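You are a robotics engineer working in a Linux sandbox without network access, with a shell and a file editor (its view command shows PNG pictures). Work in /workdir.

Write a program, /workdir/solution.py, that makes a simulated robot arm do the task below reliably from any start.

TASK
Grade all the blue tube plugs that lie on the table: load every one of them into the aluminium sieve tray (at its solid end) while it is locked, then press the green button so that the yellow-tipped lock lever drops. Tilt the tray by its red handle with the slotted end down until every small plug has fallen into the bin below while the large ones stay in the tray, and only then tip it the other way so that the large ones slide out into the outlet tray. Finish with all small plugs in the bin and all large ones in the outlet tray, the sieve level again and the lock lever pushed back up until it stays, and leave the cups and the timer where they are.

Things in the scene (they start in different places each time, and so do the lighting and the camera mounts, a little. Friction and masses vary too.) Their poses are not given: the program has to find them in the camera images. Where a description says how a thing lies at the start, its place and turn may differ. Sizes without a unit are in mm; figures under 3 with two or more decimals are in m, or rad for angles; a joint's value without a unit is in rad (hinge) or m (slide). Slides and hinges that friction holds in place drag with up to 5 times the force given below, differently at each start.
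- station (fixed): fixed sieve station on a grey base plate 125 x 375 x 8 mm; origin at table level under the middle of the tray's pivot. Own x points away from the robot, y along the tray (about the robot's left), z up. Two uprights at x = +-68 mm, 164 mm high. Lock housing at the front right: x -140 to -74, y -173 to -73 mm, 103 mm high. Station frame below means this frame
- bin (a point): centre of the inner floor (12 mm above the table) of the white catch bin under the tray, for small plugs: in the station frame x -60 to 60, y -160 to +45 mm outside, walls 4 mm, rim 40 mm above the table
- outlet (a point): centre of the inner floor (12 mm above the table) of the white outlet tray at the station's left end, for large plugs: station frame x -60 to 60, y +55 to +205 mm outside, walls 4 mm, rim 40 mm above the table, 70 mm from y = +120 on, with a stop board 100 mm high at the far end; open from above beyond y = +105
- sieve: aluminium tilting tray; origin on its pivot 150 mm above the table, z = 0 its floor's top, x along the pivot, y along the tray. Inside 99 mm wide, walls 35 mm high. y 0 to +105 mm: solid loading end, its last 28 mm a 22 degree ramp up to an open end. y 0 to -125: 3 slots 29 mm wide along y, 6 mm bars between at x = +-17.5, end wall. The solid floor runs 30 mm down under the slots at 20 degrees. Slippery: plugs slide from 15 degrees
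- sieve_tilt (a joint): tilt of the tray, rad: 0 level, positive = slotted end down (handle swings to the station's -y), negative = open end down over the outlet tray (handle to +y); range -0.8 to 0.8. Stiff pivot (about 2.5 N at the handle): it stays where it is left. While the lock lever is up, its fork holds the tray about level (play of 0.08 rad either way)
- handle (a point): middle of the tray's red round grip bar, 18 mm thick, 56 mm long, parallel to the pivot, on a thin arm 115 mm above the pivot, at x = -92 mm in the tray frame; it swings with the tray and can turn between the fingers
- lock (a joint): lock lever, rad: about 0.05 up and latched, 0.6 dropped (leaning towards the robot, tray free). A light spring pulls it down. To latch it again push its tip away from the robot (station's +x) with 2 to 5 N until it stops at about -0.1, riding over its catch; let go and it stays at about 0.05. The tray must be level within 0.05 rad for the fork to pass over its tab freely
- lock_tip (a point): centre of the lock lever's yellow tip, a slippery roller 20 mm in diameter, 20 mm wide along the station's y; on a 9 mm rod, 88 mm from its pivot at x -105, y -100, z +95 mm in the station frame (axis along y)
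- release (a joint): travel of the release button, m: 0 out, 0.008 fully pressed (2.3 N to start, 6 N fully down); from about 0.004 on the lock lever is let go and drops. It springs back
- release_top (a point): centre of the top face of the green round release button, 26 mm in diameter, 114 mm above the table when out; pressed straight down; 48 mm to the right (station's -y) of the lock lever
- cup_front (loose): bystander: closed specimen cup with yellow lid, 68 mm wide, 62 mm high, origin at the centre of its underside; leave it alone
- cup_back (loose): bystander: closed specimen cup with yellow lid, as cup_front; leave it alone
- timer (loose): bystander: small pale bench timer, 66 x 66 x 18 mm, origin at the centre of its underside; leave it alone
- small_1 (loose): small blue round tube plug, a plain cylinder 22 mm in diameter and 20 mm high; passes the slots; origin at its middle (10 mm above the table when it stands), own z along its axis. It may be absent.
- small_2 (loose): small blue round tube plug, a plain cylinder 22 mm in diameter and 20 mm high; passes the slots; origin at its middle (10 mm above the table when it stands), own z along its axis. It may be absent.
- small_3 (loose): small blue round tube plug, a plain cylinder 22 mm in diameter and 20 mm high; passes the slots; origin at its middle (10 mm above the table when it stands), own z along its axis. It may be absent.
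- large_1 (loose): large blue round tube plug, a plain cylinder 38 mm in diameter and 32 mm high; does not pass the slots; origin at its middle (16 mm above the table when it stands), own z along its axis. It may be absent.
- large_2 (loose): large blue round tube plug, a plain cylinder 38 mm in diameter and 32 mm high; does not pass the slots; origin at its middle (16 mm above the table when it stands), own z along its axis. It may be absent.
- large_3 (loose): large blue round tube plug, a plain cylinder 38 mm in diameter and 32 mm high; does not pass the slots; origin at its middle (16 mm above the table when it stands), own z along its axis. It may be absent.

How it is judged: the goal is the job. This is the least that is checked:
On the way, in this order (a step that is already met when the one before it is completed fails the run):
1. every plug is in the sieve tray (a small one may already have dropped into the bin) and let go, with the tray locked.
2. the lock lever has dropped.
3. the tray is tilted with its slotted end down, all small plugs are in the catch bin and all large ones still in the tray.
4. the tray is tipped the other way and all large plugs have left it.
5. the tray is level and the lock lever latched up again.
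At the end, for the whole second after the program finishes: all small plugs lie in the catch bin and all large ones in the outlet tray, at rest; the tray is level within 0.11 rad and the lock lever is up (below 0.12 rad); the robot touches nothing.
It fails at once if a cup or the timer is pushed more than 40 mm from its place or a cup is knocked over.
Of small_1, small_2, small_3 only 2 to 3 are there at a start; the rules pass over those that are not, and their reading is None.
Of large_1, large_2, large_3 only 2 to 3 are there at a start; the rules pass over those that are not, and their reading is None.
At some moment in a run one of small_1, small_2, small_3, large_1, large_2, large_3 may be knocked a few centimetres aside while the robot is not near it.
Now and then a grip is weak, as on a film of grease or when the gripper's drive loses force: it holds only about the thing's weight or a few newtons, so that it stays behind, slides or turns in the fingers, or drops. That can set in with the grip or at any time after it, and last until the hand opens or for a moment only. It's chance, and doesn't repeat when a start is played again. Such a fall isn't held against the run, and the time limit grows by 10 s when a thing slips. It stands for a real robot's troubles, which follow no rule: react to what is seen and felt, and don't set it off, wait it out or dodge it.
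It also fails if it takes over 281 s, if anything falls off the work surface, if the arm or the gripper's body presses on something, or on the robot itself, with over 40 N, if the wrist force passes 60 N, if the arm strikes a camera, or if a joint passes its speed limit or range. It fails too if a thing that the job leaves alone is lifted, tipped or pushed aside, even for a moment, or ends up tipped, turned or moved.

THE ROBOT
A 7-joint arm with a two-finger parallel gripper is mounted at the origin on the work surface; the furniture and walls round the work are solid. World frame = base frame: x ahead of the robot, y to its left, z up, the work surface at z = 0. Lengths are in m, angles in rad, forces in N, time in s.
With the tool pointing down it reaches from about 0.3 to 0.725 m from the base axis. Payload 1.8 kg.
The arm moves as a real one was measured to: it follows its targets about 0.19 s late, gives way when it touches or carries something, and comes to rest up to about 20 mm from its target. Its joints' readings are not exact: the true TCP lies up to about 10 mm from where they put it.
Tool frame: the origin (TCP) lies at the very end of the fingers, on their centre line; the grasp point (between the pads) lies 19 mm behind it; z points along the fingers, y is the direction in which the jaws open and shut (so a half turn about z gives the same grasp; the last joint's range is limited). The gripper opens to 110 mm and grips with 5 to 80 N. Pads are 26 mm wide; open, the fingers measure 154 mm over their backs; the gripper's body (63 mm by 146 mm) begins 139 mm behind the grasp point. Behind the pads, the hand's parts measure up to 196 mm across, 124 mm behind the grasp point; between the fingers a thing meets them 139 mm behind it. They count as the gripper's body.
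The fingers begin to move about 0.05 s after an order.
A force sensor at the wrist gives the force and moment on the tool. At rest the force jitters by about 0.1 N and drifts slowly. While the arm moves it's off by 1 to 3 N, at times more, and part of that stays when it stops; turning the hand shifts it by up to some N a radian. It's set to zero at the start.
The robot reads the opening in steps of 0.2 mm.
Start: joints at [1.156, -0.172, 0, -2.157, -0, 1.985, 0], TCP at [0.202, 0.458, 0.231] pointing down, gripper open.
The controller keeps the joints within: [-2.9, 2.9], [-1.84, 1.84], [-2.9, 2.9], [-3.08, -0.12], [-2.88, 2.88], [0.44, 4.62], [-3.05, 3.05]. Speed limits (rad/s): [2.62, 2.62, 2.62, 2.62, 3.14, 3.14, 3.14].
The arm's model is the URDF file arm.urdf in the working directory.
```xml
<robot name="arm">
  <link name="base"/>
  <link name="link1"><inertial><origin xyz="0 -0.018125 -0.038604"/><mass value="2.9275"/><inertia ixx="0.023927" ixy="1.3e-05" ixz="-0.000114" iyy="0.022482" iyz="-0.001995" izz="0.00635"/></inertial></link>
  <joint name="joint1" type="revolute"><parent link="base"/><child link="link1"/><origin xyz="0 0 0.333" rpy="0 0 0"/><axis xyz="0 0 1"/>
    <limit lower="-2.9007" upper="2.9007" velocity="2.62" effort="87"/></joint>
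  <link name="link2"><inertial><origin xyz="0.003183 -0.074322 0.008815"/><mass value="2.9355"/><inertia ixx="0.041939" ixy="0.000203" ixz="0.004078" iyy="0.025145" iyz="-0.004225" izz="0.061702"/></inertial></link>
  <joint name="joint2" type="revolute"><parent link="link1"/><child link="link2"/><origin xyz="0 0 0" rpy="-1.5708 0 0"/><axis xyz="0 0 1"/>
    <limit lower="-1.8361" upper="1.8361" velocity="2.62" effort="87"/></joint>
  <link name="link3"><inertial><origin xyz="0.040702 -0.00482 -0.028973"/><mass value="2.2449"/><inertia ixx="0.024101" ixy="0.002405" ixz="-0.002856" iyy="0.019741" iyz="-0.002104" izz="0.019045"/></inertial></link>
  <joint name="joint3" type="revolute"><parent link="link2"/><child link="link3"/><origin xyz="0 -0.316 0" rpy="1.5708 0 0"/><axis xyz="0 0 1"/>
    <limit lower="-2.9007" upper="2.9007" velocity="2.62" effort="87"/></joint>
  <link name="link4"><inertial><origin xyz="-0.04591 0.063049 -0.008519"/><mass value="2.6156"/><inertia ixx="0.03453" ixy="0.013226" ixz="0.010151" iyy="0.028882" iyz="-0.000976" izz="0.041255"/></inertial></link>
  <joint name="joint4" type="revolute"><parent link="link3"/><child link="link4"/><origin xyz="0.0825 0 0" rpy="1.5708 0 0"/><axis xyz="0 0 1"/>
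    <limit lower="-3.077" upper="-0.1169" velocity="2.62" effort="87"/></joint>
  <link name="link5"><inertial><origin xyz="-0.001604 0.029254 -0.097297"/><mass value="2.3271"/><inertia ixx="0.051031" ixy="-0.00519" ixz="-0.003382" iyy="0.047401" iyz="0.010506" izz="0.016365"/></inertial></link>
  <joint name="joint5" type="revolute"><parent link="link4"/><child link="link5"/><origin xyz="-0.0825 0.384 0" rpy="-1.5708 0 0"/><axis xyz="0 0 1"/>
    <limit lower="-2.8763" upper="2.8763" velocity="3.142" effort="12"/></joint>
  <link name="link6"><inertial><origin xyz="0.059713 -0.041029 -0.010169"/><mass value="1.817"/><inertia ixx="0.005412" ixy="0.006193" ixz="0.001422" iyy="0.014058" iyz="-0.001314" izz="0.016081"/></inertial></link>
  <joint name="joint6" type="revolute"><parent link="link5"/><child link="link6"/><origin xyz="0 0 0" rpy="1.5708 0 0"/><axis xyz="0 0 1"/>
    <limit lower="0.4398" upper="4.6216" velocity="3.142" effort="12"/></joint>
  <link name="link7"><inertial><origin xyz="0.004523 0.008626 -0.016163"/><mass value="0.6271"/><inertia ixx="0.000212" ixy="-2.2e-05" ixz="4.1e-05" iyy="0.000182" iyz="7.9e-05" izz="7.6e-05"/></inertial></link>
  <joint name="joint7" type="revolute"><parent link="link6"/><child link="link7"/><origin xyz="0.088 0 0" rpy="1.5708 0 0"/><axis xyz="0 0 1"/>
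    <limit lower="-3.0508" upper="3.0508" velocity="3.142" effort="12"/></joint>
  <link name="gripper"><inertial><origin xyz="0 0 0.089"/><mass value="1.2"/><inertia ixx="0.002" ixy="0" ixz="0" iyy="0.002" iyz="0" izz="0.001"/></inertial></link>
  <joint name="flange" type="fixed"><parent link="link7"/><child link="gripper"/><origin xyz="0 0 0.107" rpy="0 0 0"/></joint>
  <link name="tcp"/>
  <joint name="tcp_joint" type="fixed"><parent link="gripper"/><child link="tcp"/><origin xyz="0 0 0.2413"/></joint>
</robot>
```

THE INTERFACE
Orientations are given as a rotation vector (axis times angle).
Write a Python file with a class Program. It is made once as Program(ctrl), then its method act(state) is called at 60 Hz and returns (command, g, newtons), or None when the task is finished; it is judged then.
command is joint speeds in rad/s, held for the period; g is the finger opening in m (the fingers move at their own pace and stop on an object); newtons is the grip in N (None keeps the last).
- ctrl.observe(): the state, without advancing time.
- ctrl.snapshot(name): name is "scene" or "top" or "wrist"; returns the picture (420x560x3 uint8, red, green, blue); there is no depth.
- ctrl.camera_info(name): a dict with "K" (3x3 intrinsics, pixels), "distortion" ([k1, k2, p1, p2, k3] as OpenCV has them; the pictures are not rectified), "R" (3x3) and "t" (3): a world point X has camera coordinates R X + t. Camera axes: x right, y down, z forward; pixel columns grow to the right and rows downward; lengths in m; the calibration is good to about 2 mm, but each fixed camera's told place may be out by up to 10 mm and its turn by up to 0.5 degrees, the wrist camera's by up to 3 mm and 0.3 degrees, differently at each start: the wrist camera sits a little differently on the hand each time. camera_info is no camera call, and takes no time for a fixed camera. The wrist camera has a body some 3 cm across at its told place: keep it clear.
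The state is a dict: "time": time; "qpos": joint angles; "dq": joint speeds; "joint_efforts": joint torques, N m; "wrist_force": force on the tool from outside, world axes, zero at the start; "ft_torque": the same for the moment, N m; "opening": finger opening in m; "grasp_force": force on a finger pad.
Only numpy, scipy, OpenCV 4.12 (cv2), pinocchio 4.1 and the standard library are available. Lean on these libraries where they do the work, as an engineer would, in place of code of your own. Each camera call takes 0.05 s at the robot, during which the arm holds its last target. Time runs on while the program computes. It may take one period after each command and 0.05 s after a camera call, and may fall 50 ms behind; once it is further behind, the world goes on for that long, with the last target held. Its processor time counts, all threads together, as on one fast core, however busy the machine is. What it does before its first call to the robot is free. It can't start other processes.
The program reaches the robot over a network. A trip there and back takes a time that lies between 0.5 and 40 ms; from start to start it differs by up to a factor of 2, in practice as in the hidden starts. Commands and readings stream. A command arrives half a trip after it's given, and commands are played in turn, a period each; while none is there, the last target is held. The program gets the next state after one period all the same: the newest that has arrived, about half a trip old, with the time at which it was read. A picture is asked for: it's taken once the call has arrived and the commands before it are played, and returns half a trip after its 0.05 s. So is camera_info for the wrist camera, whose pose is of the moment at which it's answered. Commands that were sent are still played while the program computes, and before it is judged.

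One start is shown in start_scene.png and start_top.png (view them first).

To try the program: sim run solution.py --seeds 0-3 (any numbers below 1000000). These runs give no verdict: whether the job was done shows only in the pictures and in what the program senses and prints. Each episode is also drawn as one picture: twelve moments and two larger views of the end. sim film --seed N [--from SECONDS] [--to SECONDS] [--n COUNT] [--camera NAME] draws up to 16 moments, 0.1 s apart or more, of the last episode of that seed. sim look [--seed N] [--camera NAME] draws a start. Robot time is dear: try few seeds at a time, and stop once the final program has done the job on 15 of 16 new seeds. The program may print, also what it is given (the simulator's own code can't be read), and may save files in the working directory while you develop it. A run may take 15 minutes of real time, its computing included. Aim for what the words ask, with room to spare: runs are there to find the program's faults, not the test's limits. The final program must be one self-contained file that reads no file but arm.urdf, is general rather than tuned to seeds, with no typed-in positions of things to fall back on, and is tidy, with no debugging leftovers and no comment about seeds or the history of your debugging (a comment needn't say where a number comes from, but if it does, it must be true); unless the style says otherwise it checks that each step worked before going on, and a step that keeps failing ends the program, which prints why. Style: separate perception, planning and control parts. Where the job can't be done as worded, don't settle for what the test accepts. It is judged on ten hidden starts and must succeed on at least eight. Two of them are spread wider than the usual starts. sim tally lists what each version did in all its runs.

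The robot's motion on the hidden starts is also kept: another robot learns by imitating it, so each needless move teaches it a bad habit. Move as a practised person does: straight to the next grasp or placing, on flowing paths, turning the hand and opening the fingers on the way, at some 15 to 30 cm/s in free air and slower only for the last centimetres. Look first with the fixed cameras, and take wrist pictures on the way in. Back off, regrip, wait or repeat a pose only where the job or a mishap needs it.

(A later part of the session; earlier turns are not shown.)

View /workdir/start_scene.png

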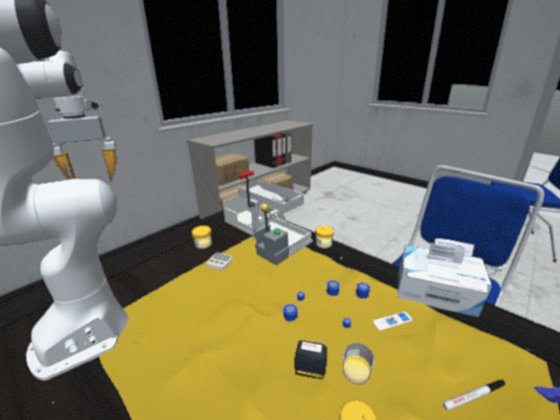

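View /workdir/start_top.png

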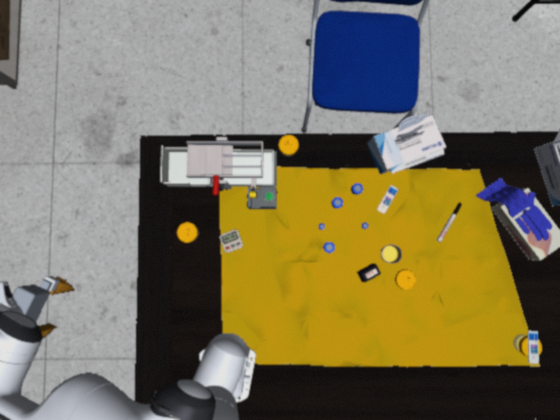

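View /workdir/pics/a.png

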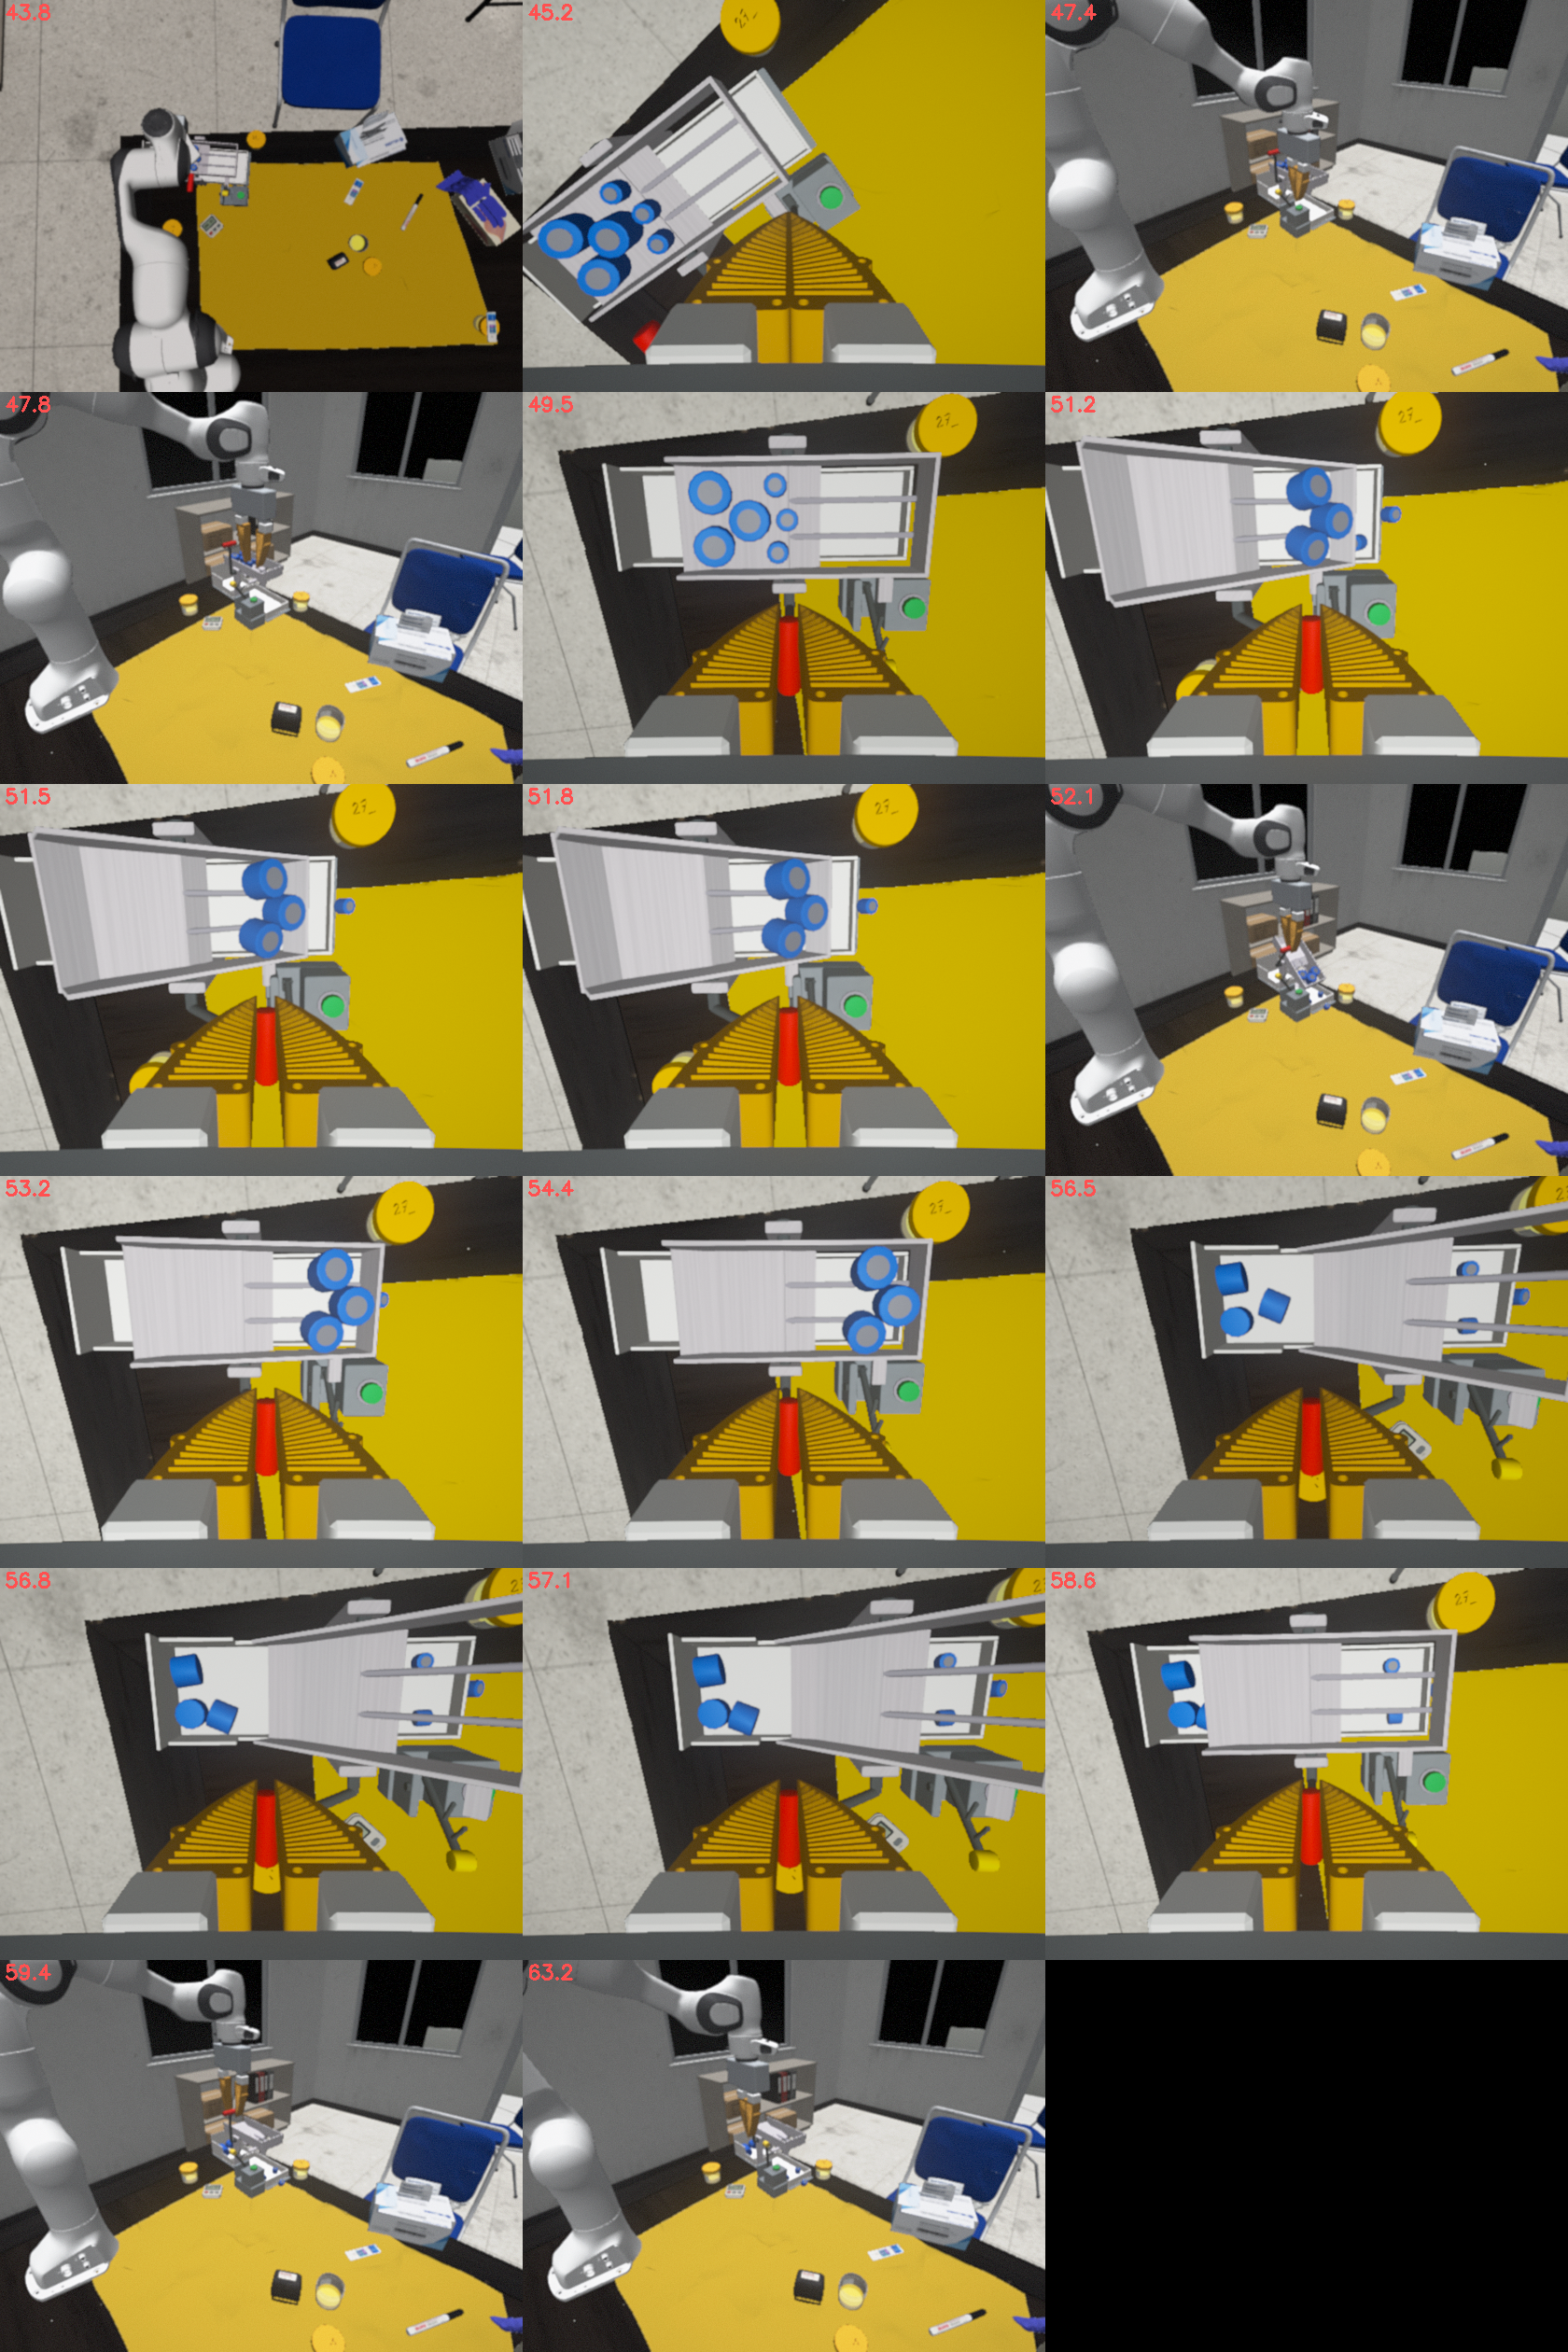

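```bash
cd /workdir; sim film --seed 4 --from 50.3 --to 51.4 --n 12 --camera wrist
```

View /workdir/pics/b.png

```text
picture: /workdir/pics/part_0_4.png
```

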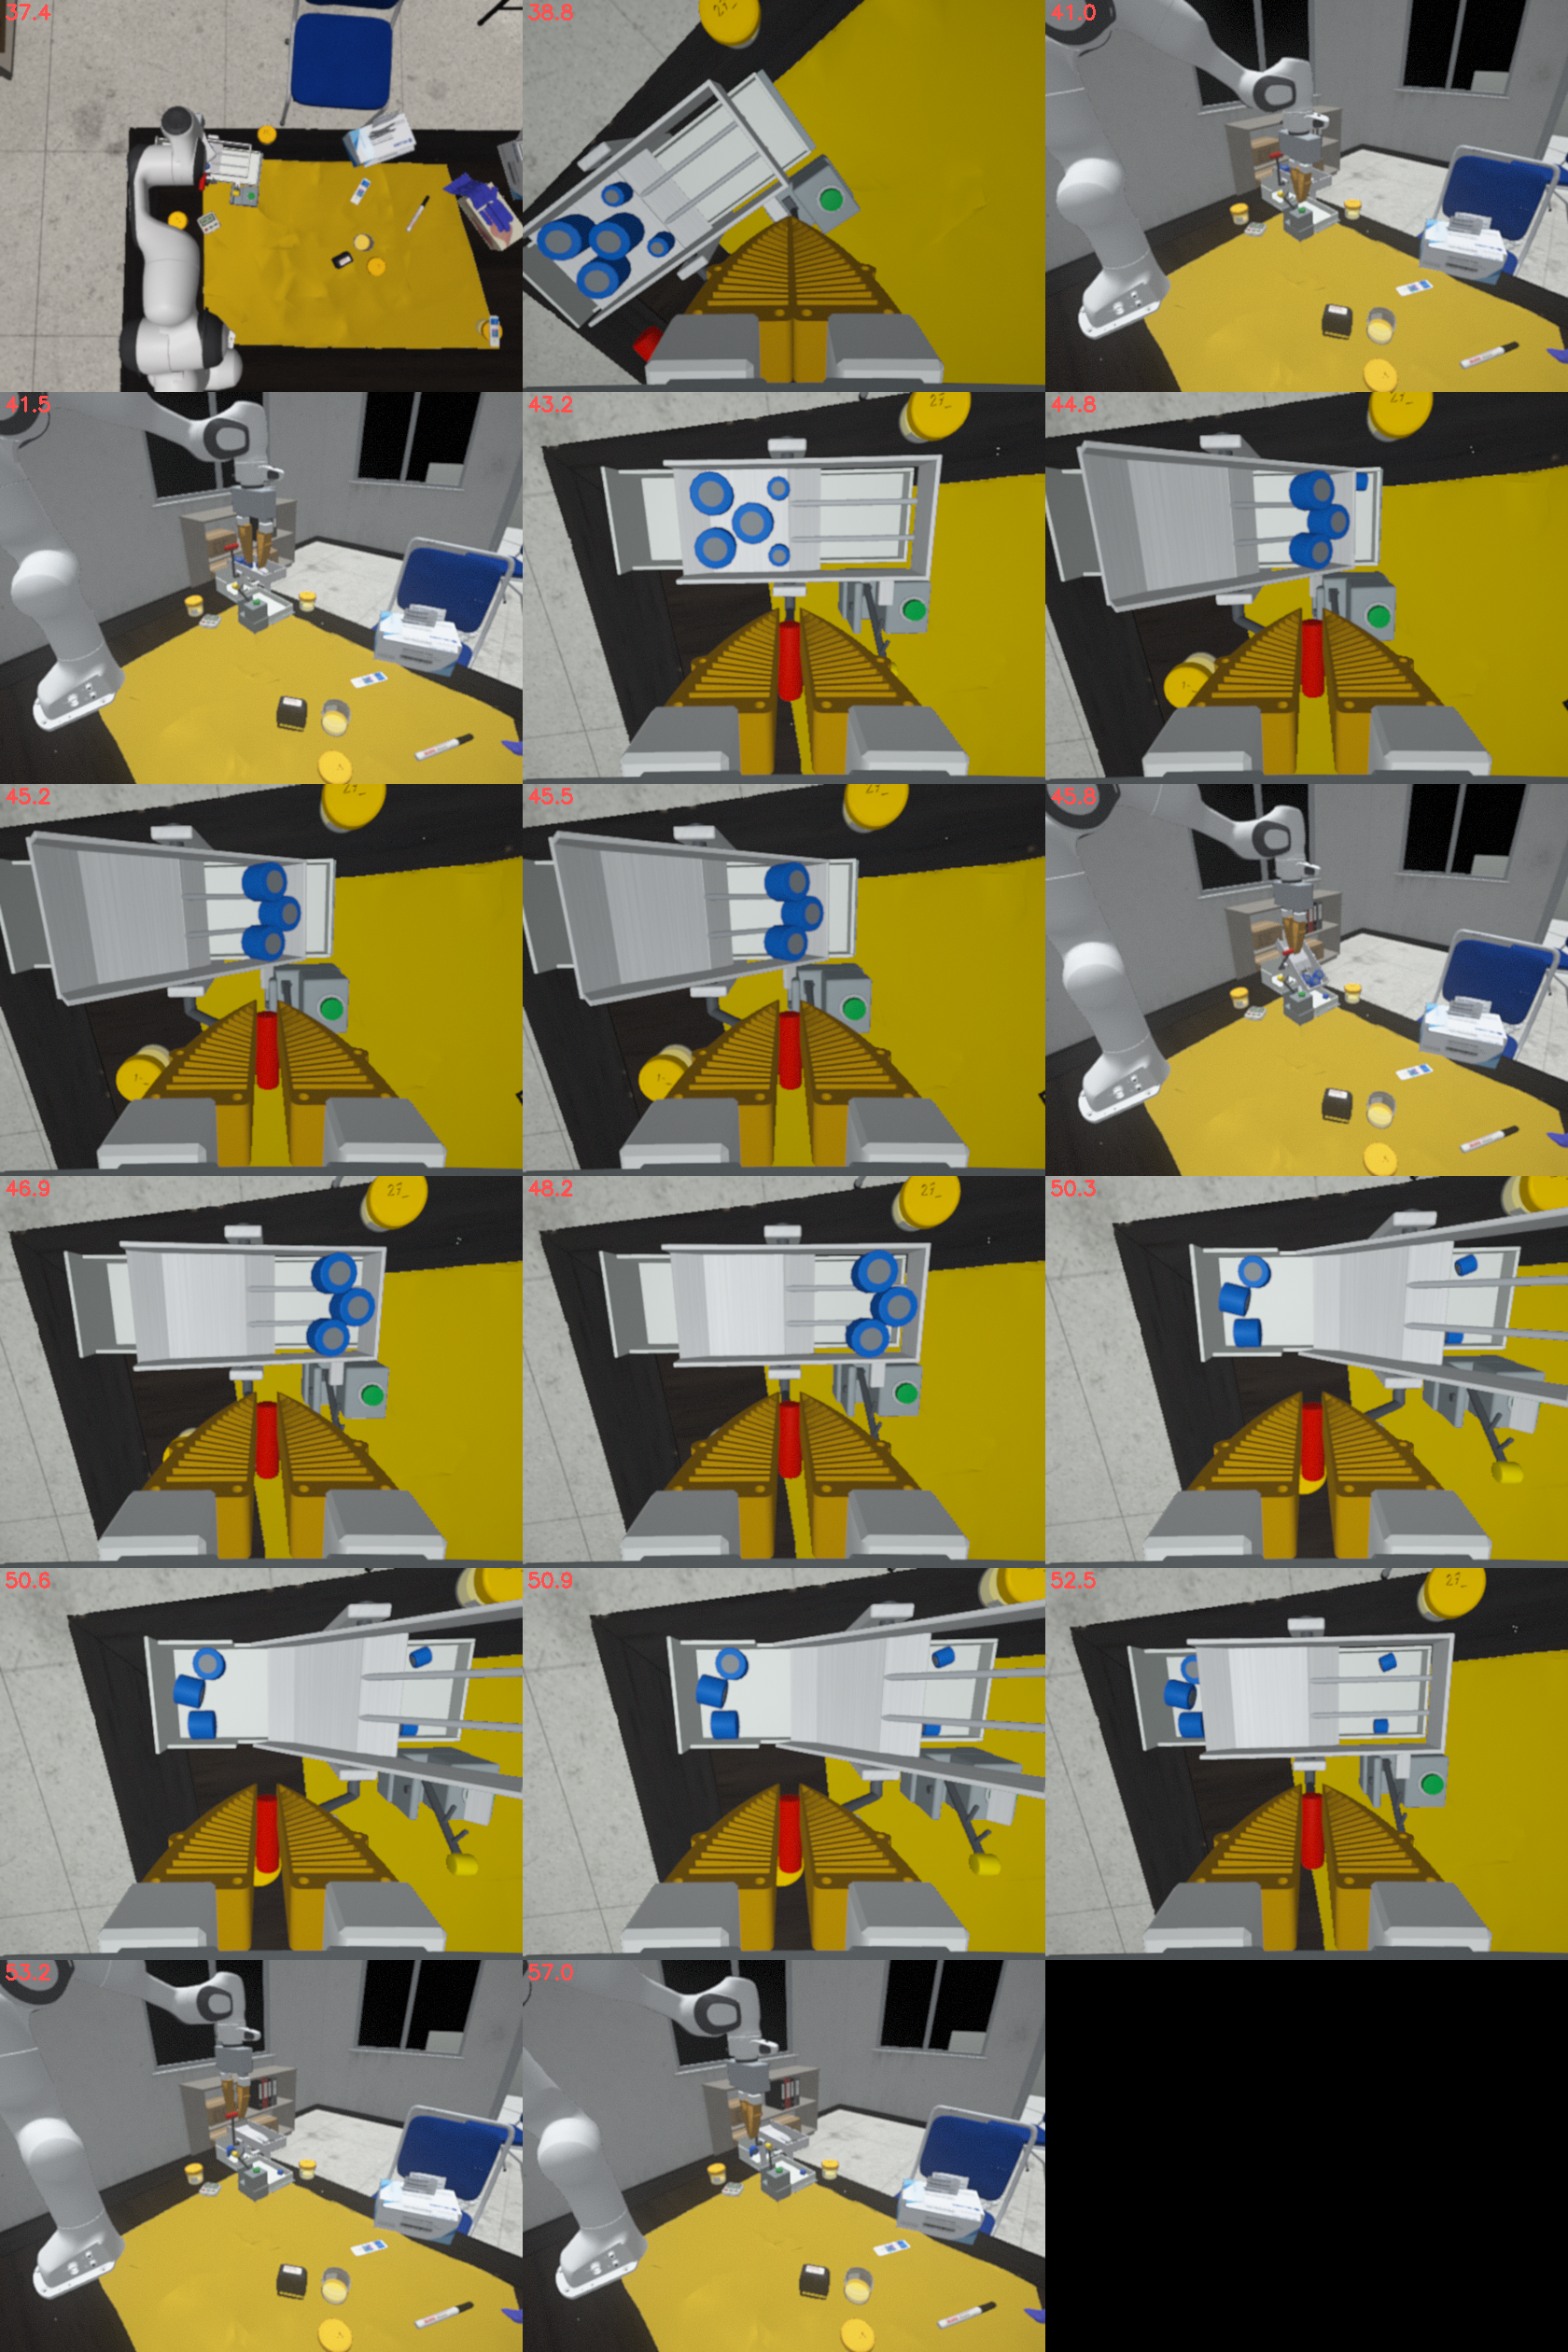

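View /workdir/pics/part_0_4.png

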